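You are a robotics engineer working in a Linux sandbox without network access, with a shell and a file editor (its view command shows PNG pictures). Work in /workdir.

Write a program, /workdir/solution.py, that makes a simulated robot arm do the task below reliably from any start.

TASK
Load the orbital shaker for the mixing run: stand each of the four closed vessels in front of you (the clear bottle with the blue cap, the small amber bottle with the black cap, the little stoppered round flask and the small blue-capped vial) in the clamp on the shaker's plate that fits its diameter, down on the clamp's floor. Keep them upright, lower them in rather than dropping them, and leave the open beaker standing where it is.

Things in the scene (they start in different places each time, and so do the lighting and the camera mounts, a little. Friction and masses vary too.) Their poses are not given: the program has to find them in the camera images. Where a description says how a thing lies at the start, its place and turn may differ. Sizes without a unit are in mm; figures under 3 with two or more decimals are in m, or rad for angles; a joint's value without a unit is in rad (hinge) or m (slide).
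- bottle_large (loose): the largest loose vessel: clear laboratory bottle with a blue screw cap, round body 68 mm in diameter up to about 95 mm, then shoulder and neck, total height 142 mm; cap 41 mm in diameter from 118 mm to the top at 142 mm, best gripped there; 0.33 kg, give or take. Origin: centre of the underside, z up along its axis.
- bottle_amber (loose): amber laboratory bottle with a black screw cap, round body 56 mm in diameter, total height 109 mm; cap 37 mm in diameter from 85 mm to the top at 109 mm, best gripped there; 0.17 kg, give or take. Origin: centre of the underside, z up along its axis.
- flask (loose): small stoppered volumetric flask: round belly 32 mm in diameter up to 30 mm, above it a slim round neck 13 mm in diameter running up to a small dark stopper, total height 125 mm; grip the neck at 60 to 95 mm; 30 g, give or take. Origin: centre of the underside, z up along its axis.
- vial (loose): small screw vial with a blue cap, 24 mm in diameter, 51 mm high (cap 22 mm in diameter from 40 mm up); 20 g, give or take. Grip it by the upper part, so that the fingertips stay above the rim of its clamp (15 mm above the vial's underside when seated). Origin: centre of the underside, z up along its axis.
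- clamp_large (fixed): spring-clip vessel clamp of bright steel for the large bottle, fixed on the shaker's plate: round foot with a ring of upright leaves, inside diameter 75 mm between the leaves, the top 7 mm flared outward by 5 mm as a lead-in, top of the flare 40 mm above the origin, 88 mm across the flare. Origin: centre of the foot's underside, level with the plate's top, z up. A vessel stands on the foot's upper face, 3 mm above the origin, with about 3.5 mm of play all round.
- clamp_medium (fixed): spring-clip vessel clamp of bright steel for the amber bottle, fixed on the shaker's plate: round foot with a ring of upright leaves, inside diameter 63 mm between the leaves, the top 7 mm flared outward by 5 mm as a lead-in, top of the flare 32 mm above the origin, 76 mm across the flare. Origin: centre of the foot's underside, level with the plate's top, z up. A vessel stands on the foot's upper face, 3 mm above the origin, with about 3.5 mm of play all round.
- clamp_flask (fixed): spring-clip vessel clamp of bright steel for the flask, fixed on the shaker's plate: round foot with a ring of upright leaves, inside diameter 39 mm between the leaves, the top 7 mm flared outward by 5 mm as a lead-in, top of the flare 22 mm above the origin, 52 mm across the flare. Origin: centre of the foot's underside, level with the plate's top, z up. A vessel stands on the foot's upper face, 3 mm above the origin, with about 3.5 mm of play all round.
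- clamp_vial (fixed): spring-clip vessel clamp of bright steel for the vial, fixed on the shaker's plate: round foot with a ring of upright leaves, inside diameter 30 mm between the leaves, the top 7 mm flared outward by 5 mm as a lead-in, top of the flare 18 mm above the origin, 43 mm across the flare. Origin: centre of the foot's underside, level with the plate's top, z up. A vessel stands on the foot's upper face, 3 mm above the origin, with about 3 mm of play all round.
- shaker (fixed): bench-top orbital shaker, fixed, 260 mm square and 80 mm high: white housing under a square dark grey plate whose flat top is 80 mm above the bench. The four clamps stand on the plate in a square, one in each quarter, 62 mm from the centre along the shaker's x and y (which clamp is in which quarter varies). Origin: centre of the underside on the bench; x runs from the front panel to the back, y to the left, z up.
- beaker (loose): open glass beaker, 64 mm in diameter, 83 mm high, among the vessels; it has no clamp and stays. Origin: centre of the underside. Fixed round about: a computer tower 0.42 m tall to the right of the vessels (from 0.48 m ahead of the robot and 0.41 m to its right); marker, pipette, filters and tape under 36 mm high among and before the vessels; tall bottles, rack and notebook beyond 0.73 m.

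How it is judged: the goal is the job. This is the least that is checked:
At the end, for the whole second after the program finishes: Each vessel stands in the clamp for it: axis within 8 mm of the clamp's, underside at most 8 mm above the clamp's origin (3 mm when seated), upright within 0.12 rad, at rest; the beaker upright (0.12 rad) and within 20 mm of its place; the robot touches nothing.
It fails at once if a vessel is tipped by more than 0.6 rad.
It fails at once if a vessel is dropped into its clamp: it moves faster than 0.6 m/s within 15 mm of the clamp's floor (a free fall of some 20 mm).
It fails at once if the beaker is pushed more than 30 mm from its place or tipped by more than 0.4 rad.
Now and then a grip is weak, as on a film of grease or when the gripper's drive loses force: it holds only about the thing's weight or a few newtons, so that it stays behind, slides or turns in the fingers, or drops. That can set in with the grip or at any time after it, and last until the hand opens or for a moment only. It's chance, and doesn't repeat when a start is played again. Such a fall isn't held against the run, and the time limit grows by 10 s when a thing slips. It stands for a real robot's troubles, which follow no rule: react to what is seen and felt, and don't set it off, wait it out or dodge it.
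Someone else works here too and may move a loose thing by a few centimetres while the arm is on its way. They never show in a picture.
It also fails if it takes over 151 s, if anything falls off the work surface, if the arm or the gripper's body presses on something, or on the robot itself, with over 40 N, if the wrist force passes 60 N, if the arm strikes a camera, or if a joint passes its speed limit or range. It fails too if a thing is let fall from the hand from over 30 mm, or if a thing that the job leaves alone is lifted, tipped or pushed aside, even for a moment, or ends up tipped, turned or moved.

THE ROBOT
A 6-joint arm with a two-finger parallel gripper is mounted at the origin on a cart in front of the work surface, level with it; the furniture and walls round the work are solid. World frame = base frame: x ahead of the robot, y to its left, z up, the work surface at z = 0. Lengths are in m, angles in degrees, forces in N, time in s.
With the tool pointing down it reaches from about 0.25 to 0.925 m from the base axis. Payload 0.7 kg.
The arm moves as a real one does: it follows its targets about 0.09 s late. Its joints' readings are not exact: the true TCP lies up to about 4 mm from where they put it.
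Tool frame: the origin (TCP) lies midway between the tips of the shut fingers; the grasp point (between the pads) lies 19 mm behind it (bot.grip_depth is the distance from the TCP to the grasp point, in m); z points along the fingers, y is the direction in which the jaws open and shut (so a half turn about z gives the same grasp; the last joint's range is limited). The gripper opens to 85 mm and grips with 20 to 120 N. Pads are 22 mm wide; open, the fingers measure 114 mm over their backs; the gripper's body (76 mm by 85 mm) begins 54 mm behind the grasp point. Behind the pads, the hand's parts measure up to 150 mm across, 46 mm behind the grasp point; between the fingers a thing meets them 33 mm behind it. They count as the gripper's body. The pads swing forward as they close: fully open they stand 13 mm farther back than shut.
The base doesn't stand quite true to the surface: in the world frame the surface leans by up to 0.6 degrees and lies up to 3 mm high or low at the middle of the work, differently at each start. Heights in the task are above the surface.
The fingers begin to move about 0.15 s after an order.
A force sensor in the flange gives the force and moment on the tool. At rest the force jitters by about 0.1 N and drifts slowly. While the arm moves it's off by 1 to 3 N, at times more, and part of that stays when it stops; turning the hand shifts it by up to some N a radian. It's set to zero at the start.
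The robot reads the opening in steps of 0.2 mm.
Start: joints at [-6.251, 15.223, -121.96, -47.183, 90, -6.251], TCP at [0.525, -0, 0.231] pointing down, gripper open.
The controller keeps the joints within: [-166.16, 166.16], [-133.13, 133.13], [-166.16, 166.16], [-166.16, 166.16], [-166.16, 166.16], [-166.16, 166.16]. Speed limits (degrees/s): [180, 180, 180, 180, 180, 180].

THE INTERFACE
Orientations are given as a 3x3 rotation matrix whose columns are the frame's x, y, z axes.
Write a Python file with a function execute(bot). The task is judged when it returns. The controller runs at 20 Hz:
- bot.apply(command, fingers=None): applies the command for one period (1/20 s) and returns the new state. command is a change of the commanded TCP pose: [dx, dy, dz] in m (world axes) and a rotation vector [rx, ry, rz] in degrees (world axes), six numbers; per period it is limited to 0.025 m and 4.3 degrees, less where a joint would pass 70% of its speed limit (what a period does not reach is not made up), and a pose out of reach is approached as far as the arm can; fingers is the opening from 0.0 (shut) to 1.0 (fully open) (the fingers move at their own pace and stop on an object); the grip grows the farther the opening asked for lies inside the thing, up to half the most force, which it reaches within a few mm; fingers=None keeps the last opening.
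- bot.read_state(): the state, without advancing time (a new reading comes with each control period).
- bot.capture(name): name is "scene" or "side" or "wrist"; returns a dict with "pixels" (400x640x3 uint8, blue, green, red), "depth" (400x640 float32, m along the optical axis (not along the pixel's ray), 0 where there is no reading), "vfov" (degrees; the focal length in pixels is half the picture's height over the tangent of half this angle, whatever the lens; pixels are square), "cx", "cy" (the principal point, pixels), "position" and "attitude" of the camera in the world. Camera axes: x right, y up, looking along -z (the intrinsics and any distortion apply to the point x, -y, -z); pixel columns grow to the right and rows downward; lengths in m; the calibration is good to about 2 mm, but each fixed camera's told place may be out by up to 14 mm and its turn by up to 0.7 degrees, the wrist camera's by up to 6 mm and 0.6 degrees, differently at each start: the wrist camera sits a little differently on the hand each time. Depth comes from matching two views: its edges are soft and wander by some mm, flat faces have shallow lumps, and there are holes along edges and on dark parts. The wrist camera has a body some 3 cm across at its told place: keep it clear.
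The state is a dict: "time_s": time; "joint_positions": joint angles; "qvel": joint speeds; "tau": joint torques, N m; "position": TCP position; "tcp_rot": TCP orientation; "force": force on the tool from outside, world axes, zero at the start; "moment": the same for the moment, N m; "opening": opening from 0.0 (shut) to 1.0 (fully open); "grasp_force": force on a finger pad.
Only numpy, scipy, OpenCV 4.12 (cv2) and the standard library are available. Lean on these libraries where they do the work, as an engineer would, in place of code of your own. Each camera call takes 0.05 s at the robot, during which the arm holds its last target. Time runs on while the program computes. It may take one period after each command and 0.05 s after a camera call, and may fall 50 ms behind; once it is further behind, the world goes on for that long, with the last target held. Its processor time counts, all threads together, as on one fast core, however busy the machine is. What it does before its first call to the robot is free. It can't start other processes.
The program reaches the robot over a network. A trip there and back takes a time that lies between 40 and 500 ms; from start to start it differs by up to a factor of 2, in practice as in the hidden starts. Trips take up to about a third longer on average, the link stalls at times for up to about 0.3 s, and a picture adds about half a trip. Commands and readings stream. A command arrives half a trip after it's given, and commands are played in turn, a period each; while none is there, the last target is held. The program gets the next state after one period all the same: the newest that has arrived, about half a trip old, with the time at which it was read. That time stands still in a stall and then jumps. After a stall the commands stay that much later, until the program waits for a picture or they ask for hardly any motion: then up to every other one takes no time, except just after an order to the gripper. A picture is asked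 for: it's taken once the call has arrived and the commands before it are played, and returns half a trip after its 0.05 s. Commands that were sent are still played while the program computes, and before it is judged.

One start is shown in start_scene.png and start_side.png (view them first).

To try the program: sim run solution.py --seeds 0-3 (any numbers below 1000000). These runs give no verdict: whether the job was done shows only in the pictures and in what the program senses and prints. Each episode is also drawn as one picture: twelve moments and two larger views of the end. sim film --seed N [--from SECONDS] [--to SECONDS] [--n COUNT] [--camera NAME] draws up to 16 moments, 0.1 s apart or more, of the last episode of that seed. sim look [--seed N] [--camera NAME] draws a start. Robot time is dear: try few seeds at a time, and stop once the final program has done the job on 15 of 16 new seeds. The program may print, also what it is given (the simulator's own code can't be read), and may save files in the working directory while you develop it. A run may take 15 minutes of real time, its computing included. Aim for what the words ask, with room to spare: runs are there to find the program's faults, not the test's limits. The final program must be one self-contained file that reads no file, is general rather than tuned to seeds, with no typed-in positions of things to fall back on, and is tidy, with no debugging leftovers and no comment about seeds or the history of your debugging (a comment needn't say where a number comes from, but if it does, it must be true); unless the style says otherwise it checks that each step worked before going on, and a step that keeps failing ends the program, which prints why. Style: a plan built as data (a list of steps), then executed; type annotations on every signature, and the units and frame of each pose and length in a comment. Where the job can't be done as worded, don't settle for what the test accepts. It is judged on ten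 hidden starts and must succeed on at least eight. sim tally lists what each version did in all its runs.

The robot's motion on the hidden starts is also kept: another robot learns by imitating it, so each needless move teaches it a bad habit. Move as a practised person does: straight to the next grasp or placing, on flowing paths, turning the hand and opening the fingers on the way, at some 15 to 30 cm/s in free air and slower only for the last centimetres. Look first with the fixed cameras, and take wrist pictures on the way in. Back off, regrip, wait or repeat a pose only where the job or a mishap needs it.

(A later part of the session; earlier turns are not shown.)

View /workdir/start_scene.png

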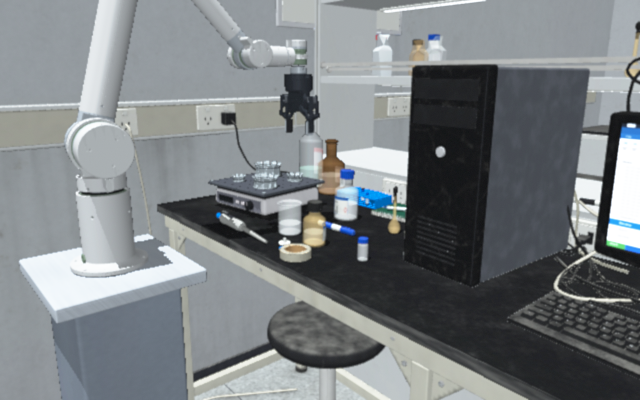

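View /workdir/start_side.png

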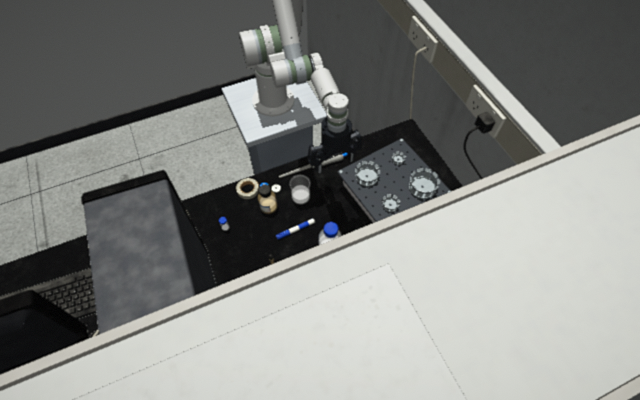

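```bash
cd /workdir; python3 tr.py 15656130 12.5 13.8; echo; python3 tr.py 15650002 4.0 5.4; echo; python3 tr.py 15671447 12.2 15.3 2; python3 w.py 15656130 15650002 15723939
cat > s.py <<'E'
import sys,pickle,cv2,numpy as np
R=[]
for a in sys.argv[1:]:
    f,k=a.split(':');L=pickle.load(open(f'data/r_{f}.pkl','rb'))
    R.append(np.hstack([cv2.resize([e for e in L if e[0]=='c' and e[1]==n][int(k)][2]['pixels'][130:300,170:470],None,fx=2.6,fy=2.6,interpolation=cv2.INTER_CUBIC) for n in('scene','side')]))
cv2.imwrite('pics/s.png',np.vstack(R))
E
python3 s.py 15656130:-1 15650002:-1 15723939:0
```

View /workdir/pics/w.png

View /workdir/pics/s.png

```text
12.53 a [ 458.6 -346.3   20.9] [-0.2  0.4 -0.7] F [ 0.0 -1.4 -0.2] o 54.0 g 0.0 
12.58 a [ 458.6 -346.3   20.9] [-0.1  0.3 -0.5] F [-0.3 -1.3 -0.1] o 51.7 g 0.0 
12.63 a [ 458.6 -346.3   20.9] [-0.1  0.3 -0.5] F [-0.2 -1.5 -0.1] o 44.6 g 0.0 
12.68 a [ 458.6 -346.3   20.9] [-0.1  0.3 -0.5] F [-0.6 -1.1  0.1] o 37.1 g 0.0 
12.73 a [ 458.6 -346.3   20.9] [-0.1  0.3 -0.5] F [-0.5 -1.3 -0.1] o 29.6 g 0.0 
12.78 a [ 458.6 -346.3   20.9] [-0.1  0.3 -0.5] F [-1.2  0.5  6.4] o 22.3 g 15.8 
12.82 a [ 458.6 -346.3   22.3] [ 0.2  0.0 -1.6] F [-1.3 -0.9  3.9] o 20.7 g 60.8 
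12.88 a [ 458.6 -346.3   24.4] [ 0.2  0.0 -3.7] F [-1.1 -1.4  3.6] o 20.7 g 60.7 
12.93 a [ 458.6 -346.3   28.6] [ 0.2  0.0 -7.9] F [-1.3 -1.9  3.0] o 20.7 g 60.7 
12.98 a [ 458.6 -346.3   34.6] [  0.1   0.2 -13.6] F [-0.7 -1.8 -0.8] o 20.7 g 60.3 
13.03 a [ 458.6 -346.3   42.4] [ -0.3   0.5 -19.9] F [-0.3 -0.4 -1.8] o 21.6 g 29.5 
13.08 a [ 458.6 -346.3   51.8] [ -0.3   0.5 -25.8] F [-0.2 -0.8 -1.6] o 22.5 g 5.6 
13.13 a [ 458.6 -346.3   62.1] [ -0.2   0.4 -30.2] F [-0.3 -0.1 -1.1] o 22.8 g 1.8 
13.18 a [ 458.7 -345.8   70.8] [ -0.2  -0.3 -31.1] F [ 0.3 -1.8 -2.6] o 22.8 g 0.5 
13.23 a [ 459.4 -342.7   78.6] [ -1.0  -3.2 -29.8] F [ 0.0 -0.9 -0.9] o 21.8 g 0.0 
13.28 a [ 460.7 -336.9   86.5] [ -2.6  -8.9 -27.8] F [ 0.4  1.2 -0.4] o 14.6 g 0.0 
13.33 a [ 460.7 -336.9   86.5] [ -2.8  -8.7 -18.2] F [-0.0 -0.5 -1.3] o 12.0 g 0.0 
13.38 a [ 460.7 -336.9   86.5] [-2.6 -8.0 -9.2] F [-0.4 -2.8 -1.4] o 12.0 g 0.0 
13.43 a [ 460.7 -336.9   86.5] [-1.5 -6.0 -1.4] F [-0.9 -0.0  0.5] o 12.0 g 0.0 
13.47 a [ 460.7 -336.9   86.5] [-0.6 -4.9  2.1] F [ 0.2 -0.4  1.0] o 12.0 g 0.0 
13.53 a [ 460.7 -336.9   86.5] [-0.5 -3.7  2.6] F [-0.5 -0.3 -0.1] o 12.0 g 0.0 
13.58 a [ 460.7 -336.9   86.5] [-0.7 -2.8  2.1] F [-0.6 -1.5 -1.1] o 12.0 g 0.0 
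13.63 a [ 460.7 -336.9   86.5] [-0.7 -2.4  2.0] F [ 0.5 -1.0 -0.2] o 12.0 g 0.0 
13.68 a [ 460.7 -336.9   86.5] [-0.4 -2.0  2.0] F [ 0.5 -0.8 -0.4] o 12.0 g 0.0 
13.73 a [ 460.7 -336.9   86.5] [-0.2 -1.6  2.0] F [-0.1 -0.9 -0.5] o 12.0 g 0.0 
13.78 a [ 460.7 -336.9   86.5] [ 0.0 -1.3  1.9] F [ 0.4 -1.2 -0.8] o 12.0 g 0.0 

4.03 a [518.6  -6.9  23.6] [-0.5 -0.0  0.1] F [ 0.8 -1.1  0.6] o 54.0 g 0.0 
4.08 a [518.6  -6.9  23.6] [-0.6 -0.0 -0.3] F [ 0.4 -0.6  0.3] o 54.0 g 0.0 
4.13 a [518.6  -6.9  23.6] [-0.4 -0.0 -0.2] F [-0.2 -0.5  0.2] o 52.6 g 0.0 
4.18 a [518.6  -6.9  23.6] [-0.4 -0.0 -0.2] F [ 0.4 -0.6  0.5] o 45.8 g 0.0 
4.23 a [518.6  -6.9  23.6] [-0.4 -0.0 -0.2] F [-0.2 -0.9  0.5] o 38.3 g 0.0 
4.28 a [518.6  -6.9  23.6] [-0.4 -0.0 -0.2] F [ 0.4 -0.7  0.5] o 30.8 g 0.0 
4.33 a [518.6  -6.9  23.6] [-0.4 -0.0 -0.2] F [-0.1 -1.1  0.6] o 23.5 g 0.0 
4.38 a [518.6  -6.9  23.6] [-0.1 -0.1  0.1] F [-1.1 -0.7  4.4] o 20.7 g 60.7 
4.43 a [518.6  -6.9  25.4] [-0.0 -0.1 -1.7] F [-0.2 -0.7  3.6] o 20.7 g 60.5 
4.48 a [518.6  -6.9  27.2] [-0.0 -0.1 -3.5] F [-0.3 -0.6  3.6] o 20.7 g 60.5 
4.53 a [518.6  -6.9  31.2] [-0.1 -0.1 -7.5] F [-0.5 -0.7  2.7] o 20.7 g 60.3 
4.58 a [518.6  -6.9  37.0] [ -0.1  -0.1 -13.3] F [-0.2 -0.5  2.5] o 20.7 g 60.6 
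4.63 a [518.6  -6.9  44.5] [ -0.4  -0.0 -20.7] F [ 0.8 -0.4 -0.2] o 22.3 g 14.8 
4.68 a [518.6  -6.9  53.7] [ -0.9   0.0 -28.8] F [ 0.3 -0.3 -1.2] o 22.8 g 2.3 
4.73 a [518.6  -6.9  64.5] [ -1.0   0.0 -36.6] F [-0.0  0.8 -1.0] o 23.0 g 0.4 
4.78 a [518.6  -6.9  77.0] [ -1.0   0.0 -43.9] F [-1.2 -1.2 -1.4] o 22.8 g 0.5 
4.84 a [518.6  -6.9  90.2] [ -0.9   0.0 -48.8] F [-1.3  0.8 -1.4] o 22.1 g 1.9 
4.88 a [518.6  -6.8 101.9] [ -1.1  -0.1 -53.3] F [-1.9  1.6 -2.1] o 22.3 g 0.5 
4.94 a [518.5  -4.8 112.2] [ -2.0  -2.0 -51.9] F [-1.1  0.8 -1.2] o 18.6 g 0.0 
4.98 a [518.2  -0.3 121.9] [ -2.4  -6.4 -52.1] F [-1.5 -0.3 -1.3] o 12.7 g 0.0 
5.03 a [518.2  -0.3 121.9] [ -2.4  -6.4 -39.3] F [ 0.1  1.1 -0.8] o 12.0 g 0.0 
5.09 a [518.2  -0.3 121.9] [ -1.8  -6.4 -24.4] F [ 0.1  1.2 -0.5] o 12.0 g 0.0 
5.13 a [518.2  -0.3 121.9] [ -1.5  -6.3 -14.8] F [ 1.5 -1.5  1.1] o 12.0 g 0.0 
5.18 a [518.2  -0.3 121.9] [-1.1 -4.7 -4.9] F [ 0.5 -1.1  2.5] o 12.0 g 0.0 
5.23 a [518.2  -0.3 121.9] [-0.3 -3.6  0.7] F [ 0.4 -0.7  1.7] o 12.0 g 0.0 
5.28 a [518.2  -0.3 121.9] [-0.3 -3.0  1.5] F [ 0.7 -0.8  0.1] o 12.0 g 0.0 
5.33 a [518.2  -0.3 121.9] [-0.8 -2.6  1.1] F [ 0.6 -0.9 -1.3] o 12.0 g 0.0 
5.39 a [518.2  -0.3 121.9] [-0.8 -2.2  1.1] F [ 0.6 -0.3 -1.3] o 12.0 g 0.0 

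12.20 a [ 628.8 -316.0   83.2] [ 0.2  0.1 -0.5] F [0.5 2.3 0.1] o 61.3 g 0.0 
12.30 a [ 628.8 -316.0   83.2] [ 0.2  0.0 -0.5] F [0.4 2.1 0.2] o 46.5 g 0.0 
12.40 a [ 628.8 -316.0   84.4] [ 0.8 -0.3 -1.0] F [-1.7  3.3  8.6] o 37.8 g 58.0 
12.50 a [ 628.8 -316.0   90.9] [ 0.8 -0.3 -7.5] F [-1.8  3.5  7.7] o 37.8 g 58.0 
12.60 a [ 628.8 -316.0  104.6] [ -0.8   0.6 -20.3] F [-0.1  2.7 -2.8] o 37.8 g 57.8 
12.70 a [ 628.8 -314.4  121.9] [ -2.7   0.2 -28.2] F [-0.3  2.6 -2.8] o 37.8 g 57.8 
12.80 a [ 628.8 -302.6  138.0] [ -3.0 -11.5 -26.6] F [ 0.3  1.0 -2.8] o 37.8 g 57.9 
12.90 a [ 629.0 -280.8  152.7] [ -3.1 -30.2 -22.6] F [-0.4 -0.9 -0.8] o 37.8 g 57.8 
13.00 a [ 629.2 -255.5  164.0] [ -1.5 -39.7 -16.4] F [ 1.2  1.6 -0.4] o 37.8 g 57.9 
13.10 a [ 629.4 -229.4  173.1] [ -1.3 -41.3 -12.6] F [-0.2  2.3 -1.5] o 37.8 g 57.9 
13.20 a [ 629.6 -202.8  180.8] [ -1.0 -41.6 -10.3] F [ 0.9  2.9 -2.2] o 37.8 g 57.9 
13.30 a [ 629.8 -176.0  187.5] [ -0.7 -41.7  -9.0] F [-0.5  2.7 -0.3] o 37.8 g 57.9 
13.40 a [ 630.0 -149.0  193.4] [ -0.5 -41.9  -7.9] F [-2.1  2.4 -2.0] o 37.8 g 57.9 
13.50 a [ 630.2 -121.8  198.8] [ -0.4 -42.0  -7.2] F [-2.0  1.5 -2.6] o 34.5 g 62.0 
13.60 a [630.4 -94.6 203.7] [ -0.1 -42.1  -6.4] F [-0.8  1.3 -2.1] o 34.5 g 62.0 
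13.70 a [630.6 -67.3 208.3] [  0.2 -42.2  -5.9] F [-0.8  2.5 -1.7] o 34.5 g 62.0 
13.80 a [630.8 -39.9 212.4] [  0.4 -42.2  -5.4] F [ 0.1 -0.0 -2.1] o 34.5 g 62.0 
13.90 a [630.9 -12.6 216.4] [  0.6 -42.2  -5.0] F [ 0.4  2.3 -2.0] o 34.5 g 62.0 
14.00 a [631.1  14.9 220.1] [  0.6 -42.2  -4.9] F [-0.2  2.9  0.0] o 34.5 g 62.0 
14.10 a [631.3  42.3 223.5] [ -0.9 -42.1  -6.2] F [ 1.5  3.6 -2.5] o 34.5 g 62.0 
14.20 a [631.5  69.8 226.7] [ -2.2 -42.1  -7.2] F [-0.2  0.4 -1.0] o 34.5 g 62.0 
14.30 a [631.7  97.3 229.5] [ -1.8 -42.3  -6.6] F [-1.4  2.0 -2.9] o 34.5 g 62.0 
14.40 a [631.9 124.9 231.9] [ -1.6 -42.4  -5.2] F [ 2.0 -0.6 -1.5] o 34.5 g 62.0 
14.50 a [632.1 152.5 233.6] [ -1.2 -42.6  -1.8] F [-0.3 -0.6  1.6] o 34.5 g 62.0 
14.60 a [632.3 180.2 234.6] [ -0.8 -42.7   0.9] F [-0.7 -0.0 -0.9] o 34.5 g 62.0 
14.70 a [632.5 207.8 234.2] [ -0.6 -42.8   2.6] F [-2.2  1.8 -2.5] o 34.5 g 62.0 
14.80 a [632.7 234.3 231.7] [ -0.3 -41.7   5.4] F [-0.0 -0.5  0.2] o 34.5 g 62.0 
14.90 a [632.9 254.0 226.4] [  0.1 -34.4   9.1] F [ 1.3  2.4 -3.2] o 34.5 g 62.0 
15.00 a [633.0 264.9 218.5] [  0.1 -22.6  12.8] F [-0.1  1.2 -0.9] o 34.5 g 62.0 
15.10 a [633.0 267.1 212.6] [-0.4 -9.5 10.3] F [-0.2  3.2 -1.8] o 34.5 g 62.0 
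15.28 c [633.0 267.2 211.2] [ 0.6 -1.7  1.0] F [ 0.3  0.9 -1.6] o 34.5 g 62.0
```

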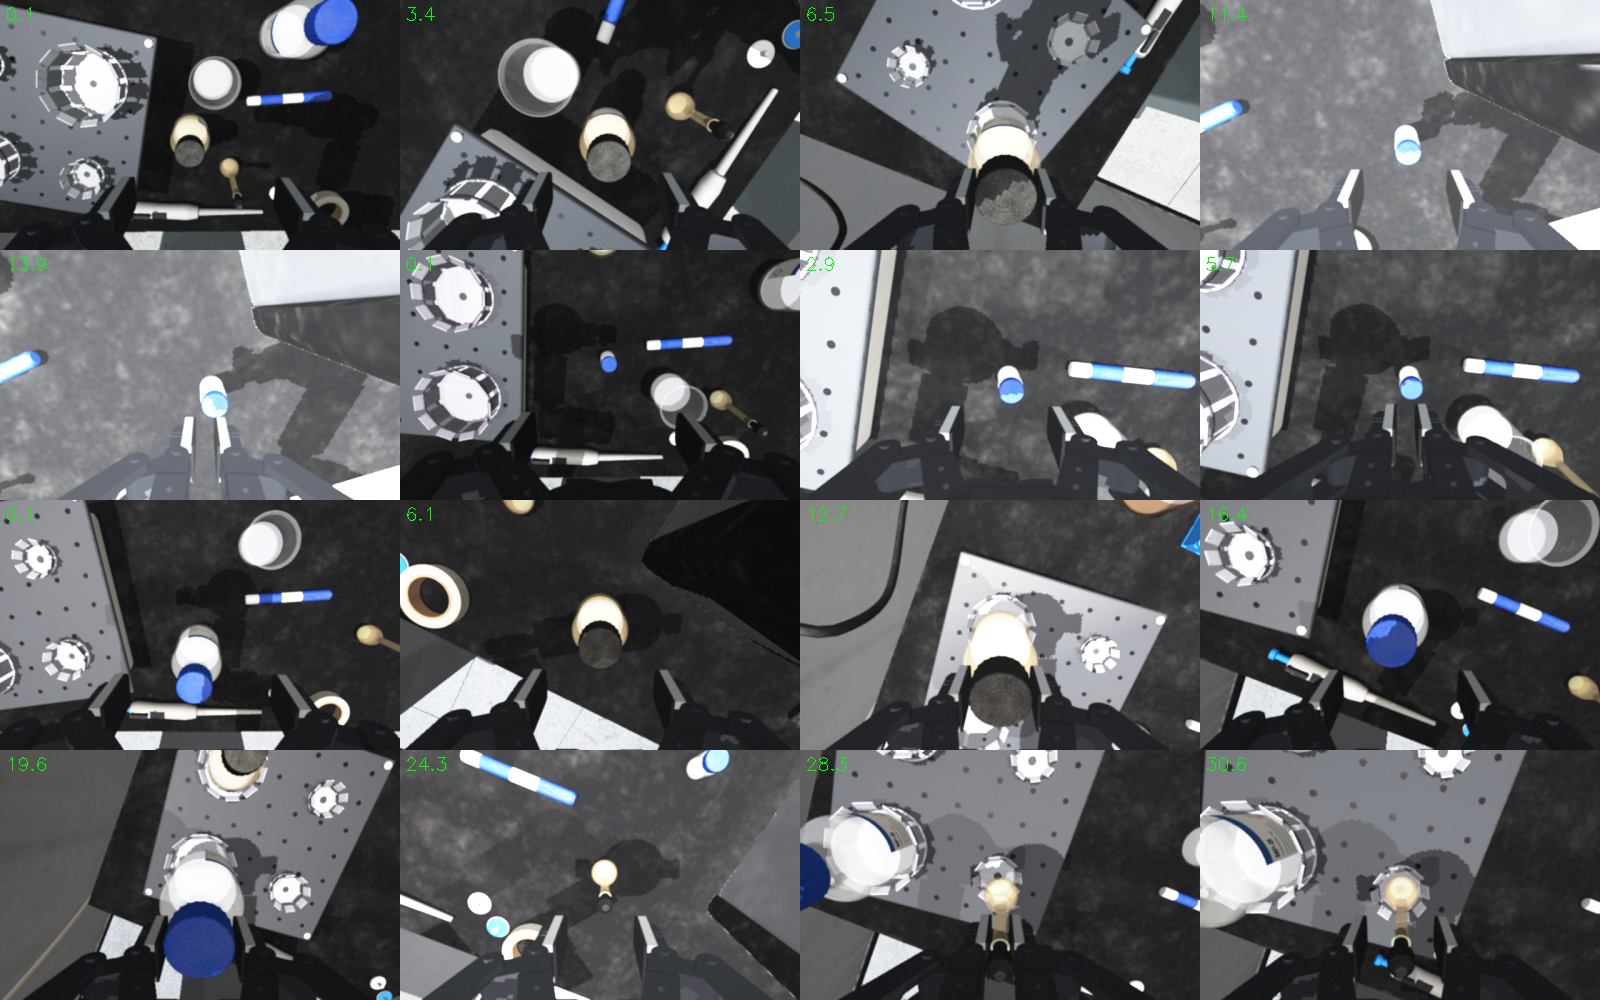

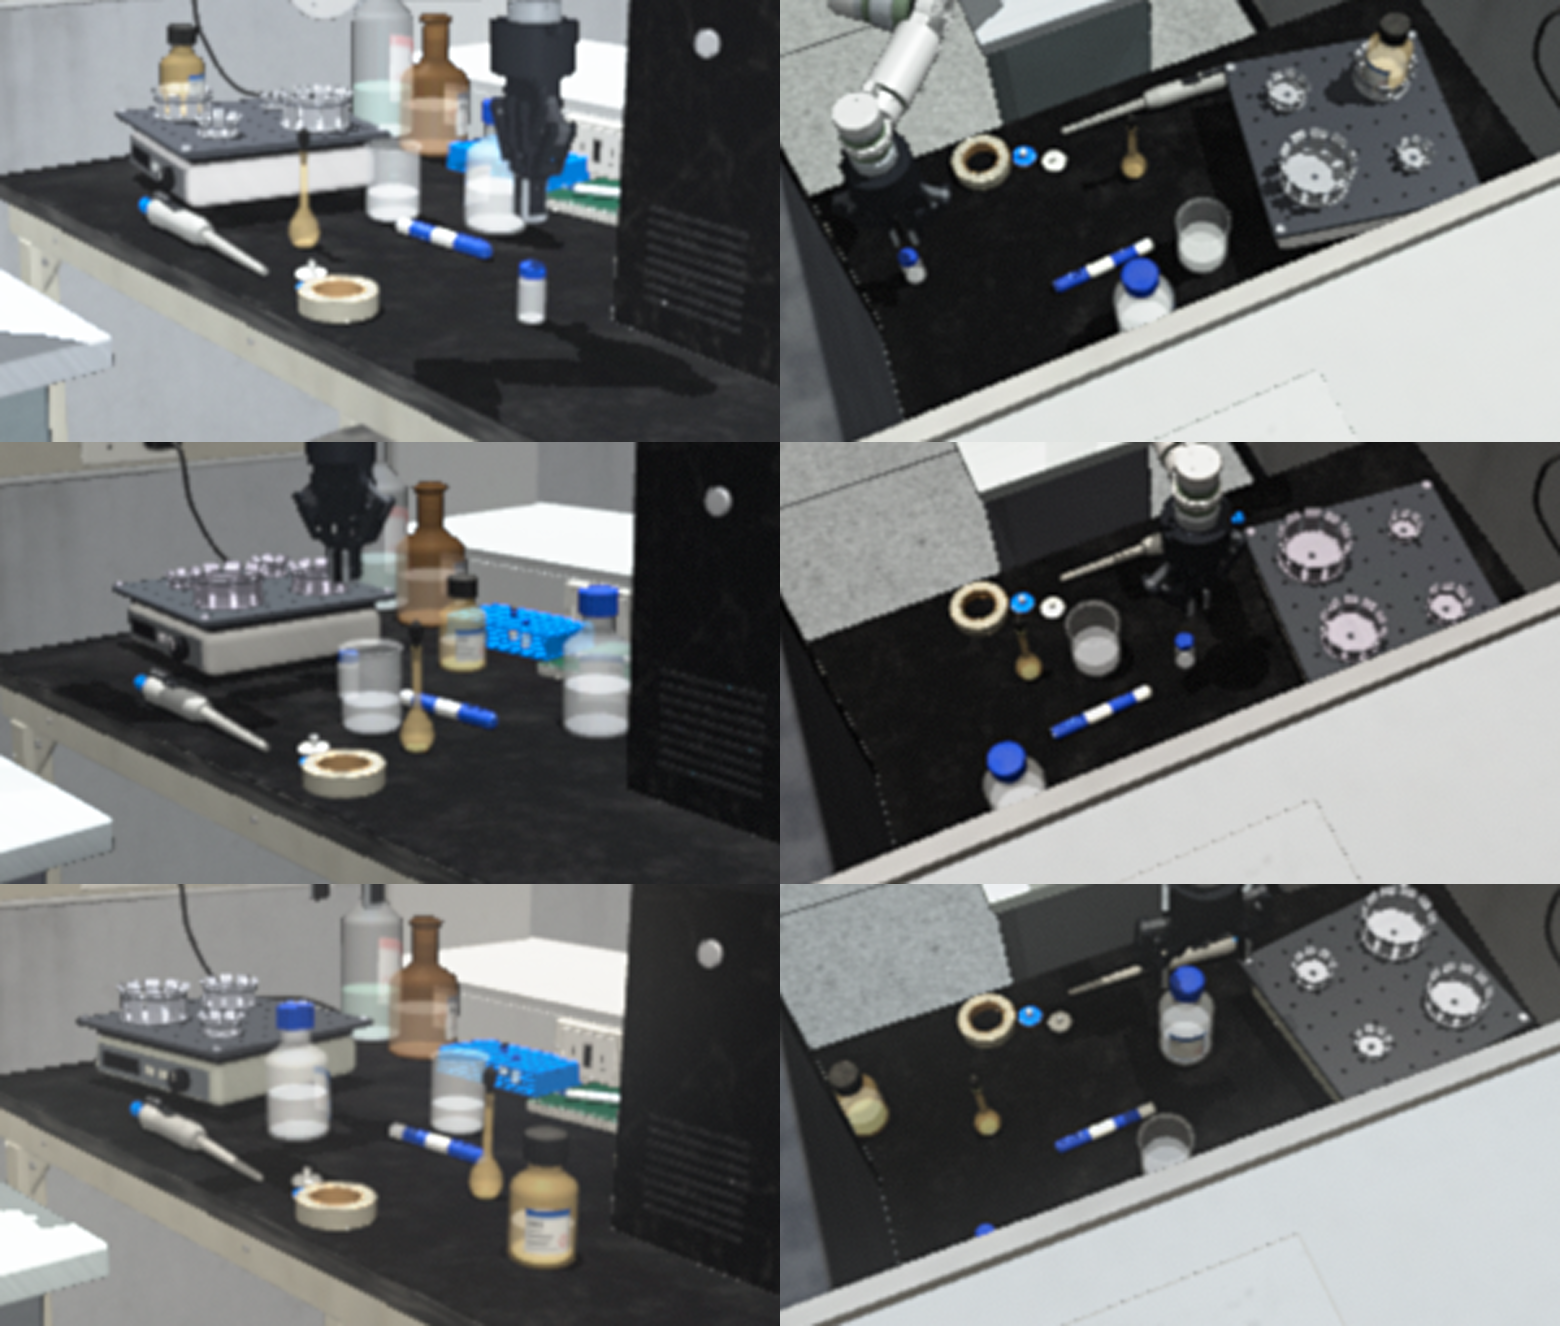

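```bash
cd /workdir; cp solution.py v1.py; cat > ed2.py <<'E'
a=open('v1.py').read()
def rep(x,y):
    global a
    assert a.count(x)==1,(a.count(x),x); a=a.replace(x,y)
def between(x,y,new):
    global a
    i=a.index(x); j=a.index(y,i) if y else len(a); a=a[:i]+new+a[j:]
rep('''world z of the downward-pointing hand; at yaw 0 the jaws open along world y.
''','''world z of the downward-pointing hand; at yaw 0 the jaws open along world y. "Pitch"
is its turn about the line along which the jaws open; at pitch 0 it points straight down.
''')
rep('TOWER = np.array([0.48, -0.41, 0.42])   # m, world: near upper corner of the keep-out box','TOWER = np.array([0.48, -0.40, 0.42])   # m, world: corner of the keep-out box round the tower')
rep('[[0.30, -0.42], [0.74, 0.48]]','[[0.30, -0.54], [0.74, 0.48]]')
rep('''    points = in_bench_area(view.cloud(2))
    points = thinned''','''    points = in_bench_area(view.cloud(3))
    points = thinned''')
rep('''        cell = 0.004  # m
        points = in_bench_area(side.cloud())''','''        cell = 0.005  # m
        points = in_bench_area(side.cloud())''')
rep('np.arange(-50, 51) * cell','np.arange(-41, 42) * cell')
rep('np.arange(-45, 45, 2)','np.arange(-45, 45, 3)')
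rep('''class Shaker:
''','''def fit_held(points: Array, shape: Shape, tcp: Array, hang: Array, axis: Array, jaw: Array) -> Fit:
    """Fit a held vessel to points (m, world), allowing for its having slid or turned in the fingers.

    tcp: m, world; hang (m) and axis: where its underside lay from the TCP, and how it
    pointed, when last known; jaw: the unit vector along which the jaws open. World axes.
    """
    pivot = tcp + 0.012 * axis
    sample = thinned(points[flat_norm(points - tcp) < 0.07], 400)
    best = (-np.inf, tcp + hang, axis)
    for swing in sorted(np.arange(-0.48, 0.5, 0.08), key=abs):
        turn = turn_matrix(*(swing * jaw))
        bases = pivot + (tcp + hang - pivot - np.arange(0, 0.05, 0.004)[:, None] * axis) @ turn.T
        own = (sample - bases[:, None]) @ turn_matrix(*lean_of(turn @ axis), 0)
        scores = np.clip(1 - (shape.distance(own) / 0.004) ** 2, 0, 1).sum(axis=1)
        if scores.max() > best[0]:
            best = (scores.max(), bases[scores.argmax()], turn @ axis)
    return fit_thing(points, shape, best[1], lean_of(best[2]), 0.5)


class Shaker:
''')
rep('''def thinned(''','''def lean_of(axis: Array) -> Array:
    """The x and y of the rotation vector (rad, world) that takes world z to a unit vector."""
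    return np.array([-axis[1], axis[0]]) / np.sinc(np.arccos(min(axis[2], 1)) / np.pi)


def thinned(''')
rep('''    support: int  # number of points on its surface
''','''    support: int  # number of points on its surface

    @property
    def tilt(self) -> float:
        """Angle (rad) between its axis and world z."""
        return np.linalg.norm(lean_of(self.axis))
''')
rep('''        side, scene = self.fixed_views()
''','''        self.side_shift = np.zeros(3)  # m, world: brings the side camera in line with the wrist's
        side, scene = self.fixed_views()
''')
rep('''        side.correct((self.shaker.pose[:3] - from_side) * [1, 1, 0])
''','''        self.side_shift = (self.shaker.pose[:3] - from_side) * [1, 1, 0]
        side.correct(self.side_shift)
''')
rep('self.shaker.refine(side.cloud(), side.noise)','self.shaker.refine(in_bench_area(side.cloud()), side.noise)')
rep('''            level(view, self.bench)
''','''            level(view, self.bench)
        views[0].correct(self.side_shift)
''')
rep('''        step = 0.004  # m
        grid = bench_grid(self.bench, BENCH_AREA, step)
        for name, thing in THINGS.items():
            if name in self.places:
                continue
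            free = self.vacant(name, grid)
''','''        missing = [name for name in THINGS if name not in self.places]
        if not missing:
            return
        step = 0.004  # m
        grid = bench_grid(self.bench, BENCH_AREA, step)
        points = in_bench_area(np.vstack([view.cloud(2) for view in views]))
        raised = points[np.abs(points[:, 2] - self.bench.z(points) - 0.085) < 0.062]
        bare = np.ones(grid.shape[:2], bool)
        bare[tuple(((raised[:, :2] - BENCH_AREA[0]) / step).astype(int).T)] = False
        to_raised = ndimage.distance_transform_edt(bare) * step  # m
        for name in missing:
            thing = THINGS[name]
            free = self.vacant(name, grid) & (to_raised < thing.shape.radius + step)
''')
between('    def track(self','    def room(self','''    def track(self, view: View, name: str, enough: float = LIKE_ENOUGH) -> bool:
        """Find a thing again within some centimetres of its last place; say if it was seen."""
        place = self.places[name]
        for reach, least in ((0.016, VERY_LIKE), (0.072, enough)):  # m, likeness
            grid = bench_grid(self.bench, place[:2] + np.array([[-reach], [reach]]), 0.004)
            grid = grid[self.vacant(name, grid)]
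            scores = likeness(view, THINGS[name], grid)
            if scores.max(initial=0) > least:
                self.places[name] = grid[scores.argmax()]
                return True
        return False

    def measure(self, view: View, name: str) -> bool:
        """Update a vessel's exact place, and its neighbours', from a wrist view; say if it was seen."""
        place, seen = self.places[name], False
        for other in THINGS:
            if other == name:
                seen = self.track(view, name)
            elif other in self.places.keys() - self.loaded and flat_norm(self.places[other] - place) < 0.16:
                self.track(view, other, VERY_LIKE)
        if seen:
            self.places[name] = fit_thing(view.cloud(2), THINGS[name].shape, self.places[name],
                                          self.bench.lean(), 10).base
        else:
            del self.places[name]
        self.search([view])
        return seen

    def in_clamp(self, view: View, name: str) -> float:
        """The likeness, in this view, of the vessel standing on its clamp's floor."""
        shifts = np.mgrid[-3:4, -3:4, 0:1].reshape(3, -1).T * view.noise / 2
        return likeness(view, THINGS[name], self.shaker.seat(name) + shifts).max()

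    def mark_loaded(self, name: str) -> None:
        """Note that the vessel stands in its clamp."""
        self.places[name] = self.shaker.seat(name)
        self.loaded.add(name)

    def find_clutter(self, view: View) -> Array:
        """Low things on the bench as columns (x, y, radius, top), m, world."""
        cell = 0.012  # m
        points = in_bench_area(view.cloud())
        height = points[:, 2] - self.bench.z(points)
        points = points[(height > 0.017) & (height < CLUTTER_HEIGHT)]
        keep = (self.shaker.outside(points) > 0.02) & (tower_gap(points) > 0.02)
        for name, place in self.places.items():
            keep &= flat_norm(points - place) > THINGS[name].shape.radius + 0.025
        spots = np.unique(np.round(points[keep, :2] / cell), axis=0) * cell
        return np.column_stack([spots, np.full(len(spots), cell / 2), self.bench.z(spots) + CLUTTER_HEIGHT])

''')
rep('''        above which the part passes over the obstacle.
''','''        above which the part passes over the obstacle. The first obstacle is the tower.
''')
rep('''        gaps = np.dstack([flat_norm(spots[:, :, None] - columns[:, :2]) - columns[:, 2],
                          self.shaker.outside(spots), tower_gap(spots)]''','''        gaps = np.dstack([tower_gap(spots), self.shaker.outside(spots),
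                          flat_norm(spots[:, :, None] - columns[:, :2]) - columns[:, 2]]''')
rep('[columns[:, 3], [plate, TOWER[2]],','[[TOWER[2], plate], columns[:, 3],')
rep('''floor: Array) -> tuple[Array, Array]:''','''span: float, floor: Array) -> tuple[float, Array, Array]:''')
rep('''    floor: the least TCP height (m, world) at even steps along the way.
    Returns, point by point, the share of the way across and the height (m, world).
    """
    span = flat_norm(end - start)
    rises = np.arange(0, 0.30, 0.015)
''','''    span: the way across (m); floor: the least TCP height (m, world) at even steps along it.
    Returns its cost (m) and, point by point, the share of the way across and the height (m, world).
    """
    rises = np.arange(0, 0.30, 0.02)
''')
rep('''    return share, heights[:, np.argmin(length + 50 * lack)]
''','''    cost = length + 50 * lack
    return cost.min(), share, heights[:, cost.argmin()]


def route(scene: Scene, parts: Array, ignore: Optional[str], start: Array, end: Array) -> tuple[Array, Array]:
    """A short path for the hand's parts, over or round the obstacles, between two poses.

    Poses are TCP x, y, z (m, world), yaw and pitch (rad). Also returns each pose's share of the way.
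    """
    way = end - start
    distance = flat_norm(way)
    aside = np.array([-way[1], way[0], 0, 0, 0])

    def poses(share: Array, bow: float) -> Array:
        return start + np.outer(share, way) + np.outer(4 * share * (1 - share) * bow, aside)

    steps = np.linspace(0, 1, 40)
    from_ends = np.minimum(steps, 1 - steps) * distance
    best = None
    for bow in (0, 0.1, -0.1, 0.2, -0.2):  # sideways swing as a share of the distance
        track = poses(steps, bow)
        span = flat_norm(np.diff(track, axis=0)).sum()
        if best and np.hypot(span, way[2]) + 0.06 > best[0]:
            break
        gaps, heights = scene.room(parts, track[:, :2], track[:, 3], ignore)
        close = gaps < np.minimum(0.008 + from_ends / 2, SIDE_BERTH)[:, None, None]
        close[..., 0] = gaps[..., 0] < min(TOWER_BERTH, gaps[[0, -1], :, 0].min() - 0.002)
        floor = np.maximum(np.where(close, heights, 0).max(axis=(1, 2)),
                           scene.bench.z(track) + CLUTTER_HEIGHT - parts[:, 3].min())
        cost, share, z = arch(start, end, span, floor + np.minimum(0.004 + from_ends / 2, TOP_BERTH))
        if not best or cost + 0.02 < best[0]:
            best = (cost, bow, share, z)
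    _, bow, share, z = best
    path = poses(share, bow)
    path[:, 2] = z
    return path, share
''')
rep('Rows are TCP x, y, z (m, world), yaw (rad) and finger opening (m).','Rows are TCP x, y, z (m, world), yaw and pitch (rad) and finger opening (m).')
rep('path[:, :4] * [1, 1, 1, FREE_SPEED / YAW_SPEED]','path[:, :5] * [1, 1, 1, FREE_SPEED / YAW_SPEED, FREE_SPEED / PITCH_SPEED]')
rep('''YAW_SPEED = 1.2       # rad/s
''','''YAW_SPEED = 1.2       # rad/s
PITCH_SPEED = 0.7     # rad/s
''')
rep('''TOP_BERTH =''','''TOWER_BERTH = 0.015   # m, kept beside the tower, which cannot have been moved
TOP_BERTH =''')
rep('SIDE_BERTH = 0.035','SIDE_BERTH = 0.050')
rep('TOP_BERTH = 0.022','TOP_BERTH = 0.025')
rep('''seeing a thing
''','''seeing a thing
VERY_LIKE = 0.7       # likeness beyond doubt
''')
rep('''is in the way"
''','''is in the way"
MOST_TILT = 0.06      # rad, beyond which a held vessel is turned upright before it is put down
MOST_MISHAPS = 5      # with one vessel, before giving up
''')
between('class Arm:',None,'''class Arm:
    """The robot, with the pose and opening that it was last told."""

    def __init__(self, bot: Any) -> None:
        self.bot = bot
        self.state: Reading = bot.read_state()
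        self.pose = np.append(self.state["position"], [0, 0])  # TCP x, y, z (m, world), yaw, pitch (rad)
        self.opening = FULL_OPENING  # m

    @property
    def position(self) -> Array:
        """The commanded TCP position, m, world."""
        return self.pose[:3]

    @property
    def yaw(self) -> float:
        """The commanded yaw, rad."""
        return self.pose[3]

    @property
    def pitch(self) -> float:
        """The commanded pitch, rad."""
        return self.pose[4]

    @property
    def jaw(self) -> Array:
        """Unit vector (world) along which the jaws open, and about which the hand pitches."""
        return np.array([-np.sin(self.yaw), np.cos(self.yaw), 0])

    @property
    def gap(self) -> float:
        """The measured opening, m."""
        return self.state["opening"] * FULL_OPENING

    def firm(self) -> bool:
        """Whether the pads press firmly on something."""
        return self.state["grasp_force"] > FIRM_GRIP

    def empty(self) -> bool:
        """Whether the fingers have closed as far as they were told, and so hold nothing."""
        return self.gap < self.opening + 0.004

    def command(self, pose: Array, opening: float) -> None:
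        """One period towards a pose (as self.pose) and an opening (m)."""
        turn = Rotation.from_euler("ZY", pose[3:]) * Rotation.from_euler("ZY", self.pose[3:]).inv()
        fingers = None if opening == self.opening else float(np.clip(opening / FULL_OPENING, 0, 1))
        self.state = self.bot.apply([*(pose[:3] - self.position), *turn.as_rotvec(degrees=True)], fingers)
        self.pose, self.opening = np.array(pose), opening

    def follow(self, path: Array, limits: Array, stop: Test) -> bool:
        """Follow a path (as for timed) unless stop says otherwise; say if its end was reached."""
        for row in timed(path, limits):
            self.command(row[:5], row[5])
            if stop():
                return False
        return True

    def glide(self, goal: Array, speed: float, stop: Test = never, turn: tuple[float, float] = (0, 0),
              aligned: float = 0.0, creep: float = 0.0) -> bool:
        """Go up or down to a TCP position (m, world) at a speed (m/s); say if it was reached.

        Any sideways shift and turn (yaw and pitch, rad) are over when `aligned` (m) of height is
        left, and the last `creep` (m) are covered slowly enough to feel a touch.
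        """
        way = np.append(goal - self.position, turn)
        share = np.linspace(0, 1, 100)
        left = np.abs(way[2]) * (1 - share)
        path = self.pose + np.outer(smoothstep(share / max(1 - aligned / max(left[0], MM), 0.1)), way)
        path[:, 2] = self.position[2] + share * way[2]
        return self.follow(np.column_stack([path, np.full(len(path), self.opening)]),
                           np.where(left < creep, TOUCH_SPEED, speed), stop)

    def wait(self, done: Test, duration: float, opening: Optional[float] = None) -> bool:
        """Stay, ordering any opening (m), until done says so; say if it did within duration (s)."""
        for _ in range(round(duration / PERIOD)):
            self.command(self.pose, self.opening if opening is None else opening)
            if done():
                return True
        return False

    def pushed(self, soft_below: float = -np.inf) -> Test:
        """A test for an upward push on the hand: a bump, or below a TCP height (m, world) a touch."""
        lifts = [self.bot.read_state()["force"][2]]  # N, world z

        def test() -> bool:
            lifts.append(self.state["force"][2])
            limit = TOUCH_FORCE if self.state["position"][2] < soft_below else BUMP_FORCE
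            return lifts[-1] - np.median(lifts) > limit

        return test

    def ease_off(self) -> None:
        """Stop pressing down: take the measured height as the commanded one."""
        pose = self.pose.copy()
        pose[2] = min(self.state["position"][2], pose[2] + 0.02)
        self.command(pose, self.opening)


# --------------------------------------------------------------------------- the job

class Loader:
    """The actions that the plan is made of. Each raises Mishap if it did not work."""

    def __init__(self, bot: Any) -> None:
        self.scene = Scene(bot)
        self.arm = Arm(bot)
        self.held: Optional[str] = None
        self.hang = np.zeros(3)  # from the TCP to the held vessel's underside, m, world axes
        self.axis = UP           # of the held vessel, world

    def travel(self, goal: Array, yaw: float, opening: float, stop: Test = never) -> bool:
        """Go clear of everything to a TCP position (m, world), taking on yaw (rad) and opening (m)."""
        arm, before = self.arm, self.arm.yaw
        parts = hand_parts(max(arm.gap, arm.opening, opening))
        if self.held:
            parts = np.vstack([parts, [0, 0, THINGS[self.held].bulk[0][0] + flat_norm(self.hang), self.hang[2]]])
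        path, share = route(self.scene, parts, self.held, arm.pose,
                            np.append(goal, [yaw, arm.pitch if self.held else 0]))
        reached = arm.follow(np.column_stack([path, np.where(share > 0.25, opening, arm.opening)]),
                             np.full(len(path), FREE_SPEED), stop)
        turn = turn_matrix(0, 0, arm.yaw - before)
        self.hang, self.axis = turn @ self.hang, turn @ self.axis
        return reached

    def lower(self, floor: Array, aligned: float) -> bool:
        """Lower the held vessel onto a spot (m, world), in line with it for the last `aligned` (m).

        Says if it was felt to touch down at the right height.
        """
        arm, goal = self.arm, floor - self.hang
        free = arm.glide(goal - 0.005 * UP, INSERT_SPEED, arm.pushed(goal[2] + 0.003),
                         aligned=aligned + 0.005, creep=0.007)
        print('touch', not free, ((arm.state["position"]-goal)*1e3).round(1)) #DBG
        arm.ease_off()
        return not free and arm.firm() and abs(arm.state["position"][2] - goal[2]) < 0.003

    def let_go(self, name: str) -> None:
        """Open the fingers clear of the vessel."""
        arm, width = self.arm, VESSELS[name].width
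        if not arm.wait(lambda: arm.gap > width + 0.008, FINGER_TIME, width + JAW_PLAY):
            raise Mishap("the fingers do not open")
        self.held = None

    def find(self, name: str) -> None:
        """If the vessel's place is unknown, look again: fixed cameras first, then from above."""
        scene = self.scene
        if name not in scene.places:
            scene.search(scene.fixed_views())
        y = (scene.shaker.pose[1] - PLATE_SIDE / 2 + TOWER[1]) / 2  # m, world: between shaker and tower
        for x in (BENCH_AREA[1, 0] - 0.14, BENCH_AREA[0, 0] + 0.12):  # m, world: far and near half
            if name not in scene.places:
                self.travel(np.array([x, y, LOOKOUT_HEIGHT]), 0.0, VESSELS[name].width + JAW_PLAY)
                scene.search([scene.wrist_view()[0]])
        if name not in scene.places:
            raise Mishap("it is not standing anywhere on the bench")

    def approach(self, name: str) -> None:
        """Come in above the vessel and measure where it stands."""
        scene, place = self.scene, self.scene.places[name]
        yaw, _ = scene.best_yaw(name, place, self.arm.yaw)
        self.travel(place + max(THINGS[name].shape.height + HOVER, LOWEST_HOVER) * UP, yaw,
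                    VESSELS[name].width + JAW_PLAY)
        if not scene.measure(scene.wrist_view()[0], name):
            raise Mishap("it is no longer where it was")
        print(round(self.arm.state['time_s'],1), name, (scene.places[name]*1e3).round(), ((scene.places[name]-place)*1e3).round(), round(np.degrees(yaw)), end=' ') #DBG

    def reach(self, name: str) -> None:
        """Lower the open fingers round the vessel, and see that it is still there."""
        arm, scene, thing, place = self.arm, self.scene, THINGS[name], self.scene.places[name]
        grip = VESSELS[name].tcp_height * UP
        yaw, room = scene.best_yaw(name, place, arm.yaw, reluctance=0.02)
        print('room', round(room*1e3), round(np.degrees(yaw)), end=' ') #DBG
        if room < 0:
            raise Mishap("there is no room for the hand round it")
        if abs(yaw - arm.yaw) > 0.5:
            raise Mishap("the things round it have moved")
        if not arm.glide(place + grip, REACH_SPEED, arm.pushed(), (yaw - arm.yaw, 0),
                         aligned=thing.shape.height - grip[2]):
            arm.ease_off()
            raise Mishap("the fingers met something on the way down")
        view, _ = scene.wrist_view()
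        print('like %.2f'%likeness(view, thing, place[None])[0], end=' ') #DBG
        if likeness(view, thing, place[None])[0] < VERY_LIKE:
            if not scene.measure(view, name) or abs((scene.places[name] - place) @ arm.jaw) > 0.4 * JAW_PLAY:
                raise Mishap("it was moved away from the fingers")
            if flat_norm(scene.places[name] - place) > 0.002:
                arm.glide(scene.places[name] + grip, REACH_SPEED)

    def grasp(self, name: str) -> None:
        """Close the fingers firmly on the vessel."""
        arm, handling = self.arm, VESSELS[name]
        if not arm.wait(arm.firm, FINGER_TIME, handling.width - SQUEEZE):
            raise Mishap("the fingers closed on nothing" if arm.empty() else "the grip is weak")
        if abs(arm.gap - handling.width) > 0.006:
            raise Mishap("it does not sit right between the fingers")
        self.held, self.axis = name, turn_matrix(*self.scene.bench.lean(), 0)[:, 2]
        self.hang = -handling.tcp_height * self.axis

    def carry(self, name: str) -> None:
        """Take the vessel to just above its clamp; put it back if the grip fades early on."""
        arm, scene = self.arm, self.scene
        seat, origin = scene.shaker.seat(name), scene.places[name]
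        yaw, _ = scene.best_yaw(name, seat, arm.yaw)
        hang = turn_matrix(0, 0, yaw - arm.yaw) @ self.hang

        def failing() -> bool:
            early = flat_norm(arm.position - origin) < flat_norm(arm.position - seat) / 2
            return arm.empty() or (early and not arm.firm())

        if self.travel(seat + (VESSELS[name].clamp.height + 0.015) * UP - hang, yaw, arm.opening, failing):
            return
        if not arm.wait(arm.empty, 0.25):
            if arm.firm():
                raise Mishap("the grip faded for a moment")
            if self.travel(origin - self.hang + 0.025 * UP, arm.yaw, arm.opening, arm.empty):
                self.lower(origin, 0.02)
                self.let_go(name)
                raise Mishap("the grip faded, so it was put back")
        raise Mishap("it slipped out of the fingers")

    def align(self, name: str) -> None:
        """Measure the held vessel and its clamp in one picture, and turn the vessel upright."""
        arm, scene, shape = self.arm, self.scene, THINGS[name].shape
        seat = scene.shaker.seat(name)
        view, tcp = scene.wrist_view()
        points = view.cloud(2)
        fingers = (np.abs((points - tcp) @ arm.jaw) > arm.gap / 2 - MM) & (points[:, 2] > tcp[2] - 0.003)
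        loose = ~fingers & (points[:, 2] > seat[2] + VESSELS[name].clamp.height)
        fit = fit_held(points[loose], shape, tcp, self.hang, self.axis, arm.jaw)
        if fit.support < 60:
            raise Mishap("it is not to be seen in the fingers")
        self.hang, self.axis = fit.base - tcp, fit.axis
        points = points[(scene.shaker.outside(points) < 0) & (points[:, 2] < seat[2] + 0.045)]
        for other, base in [(name, fit.base)] + [(n, scene.places[n]) for n in scene.loaded]:
            points = points[THINGS[other].shape.distance(points - base) > 0.003]
        scene.shaker.refine(points, view.noise)
        print('held', (self.hang*1e3).round(1), fit.axis[:2].round(2), fit.support, 'seat', ((scene.shaker.seat(name)-seat)*1e3).round(1), end=' ') #DBG
        if fit.tilt > MOST_TILT:
            pitch = -lean_of(fit.axis) @ arm.jaw[:2]
            turn = turn_matrix(*(pitch * arm.jaw))
            self.hang, self.axis = turn @ self.hang, turn @ self.axis
            arm.glide(seat + (VESSELS[name].clamp.height + 0.012) * UP - self.hang, REACH_SPEED, turn=(0, pitch))
        if flat_norm(scene.shaker.seat(name) - seat) > 0.03:
            raise Mishap("close up, its clamp proves to be another one")

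    def seat(self, name: str) -> None:
        """Lower the vessel into its clamp until it is felt, or else seen, to stand on the floor."""
        scene = self.scene
        if not self.lower(scene.shaker.seat(name), VESSELS[name].clamp.height - CLAMP_FLOOR):
            if scene.in_clamp(scene.wrist_view()[0], name) < VERY_LIKE:
                raise Mishap("it did not go down to the clamp's floor")

    def release(self, name: str) -> None:
        """Let go of the seated vessel; after the last one, lift the hand clear."""
        self.let_go(name)
        self.scene.mark_loaded(name)

    def withdraw(self) -> None:
        """Lift the fingertips clear of the vessel that they are round, if any."""
        arm = self.arm
        for name, place in self.scene.places.items():
            clear = place[2] + THINGS[name].shape.height + HOVER  # m, world z
            if flat_norm(place - arm.position) < 0.04 and arm.position[2] < clear:
                arm.glide(np.append(arm.position[:2], clear), FREE_SPEED)

    def inspect(self) -> list[str]:
        """Look at the loaded shaker; return the vessels whose clamps are seen to be empty."""
        scene = self.scene
        views = [scene.wrist_view()[0], *scene.fixed_views()]
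        scores = {name: [scene.in_clamp(view, name) for view in views] for name in VESSELS}
        print({k[-5:]:np.round(v,2).tolist() for k,v in scores.items()}) #DBG
        gone = [name for name, s in scores.items() if max(s) < LIKE_ENOUGH and min(s) < -0.3]
        for name in gone:
            scene.loaded.remove(name)
            del scene.places[name]
        return gone

    def recover(self, name: str) -> None:
        """After a mishap: keep a vessel that is still held; otherwise open up and see where it is."""
        arm, scene = self.arm, self.scene
        if self.held and not arm.empty():
            return
        lost = self.held is not None
        if arm.opening < VESSELS[name].width:
            self.let_go(name)
        if lost:
            view, _ = scene.wrist_view()
            if scene.in_clamp(view, name) > VERY_LIKE:
                scene.mark_loaded(name)
            else:
                scene.measure(view, name)


class Step(NamedTuple):
    """One line of the plan."""
    action: Callable[[Loader, str], None]
    vessel: str


PICK = (Loader.find, Loader.approach, Loader.reach, Loader.grasp)
PLACE = (Loader.carry, Loader.align, Loader.seat, Loader.release)


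def loading_order(scene: Scene) -> list[str]:
    """Far clamps first, so that little is carried over a loaded vessel; crowded vessels last."""
    middle = np.mean(list(scene.places.values()) or [np.zeros(3)], axis=0)  # m, world

    def rank(name: str) -> tuple[bool, bool, float]:
        unseen = name not in scene.places
        crowded = unseen or scene.best_yaw(name, scene.places[name], 0.0)[1] < 0.012
        return unseen, crowded, -flat_norm(scene.shaker.seat(name) - middle)

    return sorted(VESSELS, key=rank)


def make_plan(loader: Loader, order: list[str]) -> list[Step]:
    """The steps that are still to be done."""
    return [Step(action, name) for name in order if name not in loader.scene.loaded
            for action in (PLACE if name == loader.held else PICK + PLACE)]


def load_shaker(bot: Any) -> None:
    """Carry out the plan, making it anew after each mishap. Raises Mishap if a step keeps failing."""
    loader = Loader(bot)
    print({k[-5:]:(v[:2]*1e3).round().astype(int).tolist() for k,v in loader.scene.places.items()}) #DBG
    order = loading_order(loader.scene)
    mishaps = dict.fromkeys(order, 0)

    def note(name: str, why: str) -> None:
        mishaps[name] += 1
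        if mishaps[name] > MOST_MISHAPS:
            raise Mishap(f"{name} keeps failing: {why}")
        print(f"{loader.arm.state['time_s']:.1f} s, {name}: {why}")

    while plan := make_plan(loader, order):
        for step in plan:
            try:
                step.action(loader, step.vessel)
            except Mishap as mishap:
                note(step.vessel, f"{step.action.__name__}: {mishap}")
                loader.recover(step.vessel)
                break
        if len(loader.scene.loaded) == len(VESSELS):
            loader.withdraw()
            for name in loader.inspect():
                note(name, "it is not in its clamp")


def execute(bot: Any) -> None:
    """Load the shaker, and say how it went."""
    cv2.setNumThreads(1)
    try:
        load_shaker(bot)
    except Mishap as mishap:
        print(f"Stopped: {mishap}")
    else:
        print("All four vessels stand in their clamps.")
''')
rep('"""Let go of the seated vessel; after the last one, lift the hand clear."""','"""Let go of the seated vessel."""')
rep('''def hand_parts(opening: float, load: Optional[str] = None) -> Array:
    """The hand at an opening (m), and its load, as upright cylinders.''','''def never() -> bool:
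    """The test that never ends a move early."""
    return False


def hand_parts(opening: float) -> Array:
    """The hand at an opening (m) as upright cylinders.''')
rep('''    if load:
        parts.append((0, 0, THINGS[load].bulk[0][0], -VESSELS[load].tcp_height))
''','')
rep('''as the robot returns it
''','''as the robot returns it
Test = Callable[[], bool]
''')
rep('''    def best_yaw(self, name: str, base: Array, present: float) -> tuple[float, float]:''','''    def best_yaw(self, name: str, base: Array, present: float, reluctance: float = 0.005) -> tuple[float, float]:''')
rep('''with little turning from the present yaw.
''','''with little turning from the present yaw.

        reluctance: the room (m) that a radian of turning has to gain.
''')
rep('- 0.004 * np.abs(yaws - present)','- reluctance * np.abs(yaws - present)')
open('solution.py','w').write(a)
E
python3 ed2.py; cat > t3.py <<'E'
from solution import *
import pickle,glob,time,cProfile,pstats
cv2.setNumThreads(1)
class B:
    def __init__(s,L): s.L=L
    def read_state(s): return s.L[0][1]
    def capture(s,n): return next(e[2] for e in s.L if e[0]=='c' and e[1]==n)
for f in sorted(glob.glob('data/r_*'))[:11]:
    L=pickle.load(open(f,'rb'));t=time.process_time();S=Scene(B(L));t=time.process_time()-t
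    W=[View({**e[2],'position':e[2]['position']-e[2]['attitude']@S.mount_error},.004) for e in L if e[0]=='c' and e[1]=='wrist']
    n0=len(S.places)
    for w in W:S.search([w])
    G=bench_grid(S.bench,BENCH_AREA,.004).reshape(-1,3);o=''
    for n in S.places:
        g=G[S.vacant(n,G)&(flat_norm(G-S.places[n])>.06)]
        for V in(W,S.fixed_views()):
            m=np.max([likeness(w,THINGS[n],g) for w in V],0);o+=f' {n[-4:]} {m.max():.2f}'+(str((g[m.argmax(),:2]*1e3).round()) if m.max()>.35 else '')
    print(f[7:-4],round(t,2),n0,len(S.places),len(S.clutter),o)
cProfile.run('Scene(B(L))','/tmp/p');pstats.Stats('/tmp/p').sort_stats('cumtime').print_stats('solution',14)
E
OMP_NUM_THREADS=1 python3 t3.py
```

```text
15259870 0.42 5 5 30  arge 0.06 arge 0.10 aker 0.08 aker 0.57[456.  64.] mber 0.03 mber 0.14 lask 0.09 lask 0.19 vial 0.18 vial 0.94[ 628. -184.]
15261660 0.38 5 5 37  arge 0.05 arge 0.11 aker 0.07 aker 0.29 mber 0.06 mber 0.13 lask 0.06 lask 0.18 vial 0.22 vial 0.58[ 560. -124.]
15286287 0.37 5 5 47  arge 0.04 arge 0.12 aker 0.10 aker 0.35 mber 0.05 mber 0.04 lask 0.07 lask 0.12 vial 0.18 vial 0.67[ 556. -192.]
15650002 0.41 5 5 28  arge 0.03 arge 0.04 aker 0.09 aker 0.14 mber 0.05 mber 0.06 lask 0.07 lask 0.11 vial 0.22 vial 0.51[384. 108.]
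15656130 0.38 5 5 37  arge 0.04 arge 0.11 aker 0.07 aker 0.29 mber 0.06 mber 0.13 lask 0.06 lask 0.18 vial 0.22 vial 0.58[ 560. -124.]
15667166 0.4 5 5 33  arge 0.04 arge 0.07 aker 0.13 aker 0.19 mber 0.06 mber 0.10 lask 0.45[664. -52.] lask 0.08 vial 0.31 vial 0.41[ 548. -184.]
15671447 0.42 5 5 45  arge 0.05 arge 0.08 aker 0.11 aker 0.14 mber 0.08 mber 0.08 lask 0.10 lask 0.04 vial 0.16 vial 0.53[ 556. -160.]
15706758 0.39 5 5 43  arge 0.05 arge 0.07 aker 0.13 aker 0.22 mber 0.06 mber 0.06 lask 0.06 lask 0.08 vial 0.16 vial 0.54[ 548. -164.]
15714956 0.4 5 5 39  arge 0.05 arge 0.22 aker 0.10 aker 0.24 mber 0.06 mber 0.08 lask 0.07 lask 0.08 vial 0.33 vial 0.52[ 548. -104.]
15723939 0.38 4 5 37  arge 0.07 arge 0.12 aker 0.10 aker 0.23 mber 0.04 mber 0.10 lask 0.07 lask 0.21 vial 0.18 vial 0.61[560. -96.]
15740271 0.45 5 5 30  arge 0.06 arge 0.10 aker 0.09 aker 0.30 mber 0.05 mber 0.27 lask 0.14 lask 0.67[ 584. -320.] vial 0.14 vial 0.55[376. 116.]
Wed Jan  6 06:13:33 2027    /tmp/p

         45537 function calls (45480 primitive calls) in 0.420 seconds

   Ordered by: cumulative time
   List reduced from 330 to 31 due to restriction <'solution'>
   List reduced from 31 to 14 due to restriction <14>

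   ncalls  tottime  percall  cumtime  percall filename:lineno(function)
        1    0.000    0.000    0.420    0.420 /workdir/solution.py:444(__init__)
        1    0.006    0.006    0.268    0.268 /workdir/solution.py:492(search)
       15    0.086    0.006    0.237    0.016 /workdir/solution.py:285(likeness)
      787    0.024    0.000    0.126    0.000 /workdir/solution.py:53(distance)
        1    0.002    0.002    0.059    0.059 /workdir/solution.py:370(__init__)
        3    0.005    0.002    0.043    0.014 /workdir/solution.py:410(refine)
       15    0.037    0.002    0.038    0.003 /workdir/solution.py:198(project)
        7    0.014    0.002    0.026    0.004 /workdir/solution.py:243(in_bench_area)
      772    0.005    0.000    0.024    0.000 /workdir/solution.py:420(gaps)
      165    0.001    0.000    0.022    0.000 /workdir/solution.py:423(residuals)
       12    0.017    0.001    0.017    0.001 /workdir/solution.py:194(cloud)
        3    0.000    0.000    0.015    0.005 /workdir/solution.py:248(find_bench)
        1    0.000    0.000    0.014    0.014 /workdir/solution.py:468(fixed_views)
        5    0.001    0.000    0.011    0.002 /workdir/solution.py:483(vacant)
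```

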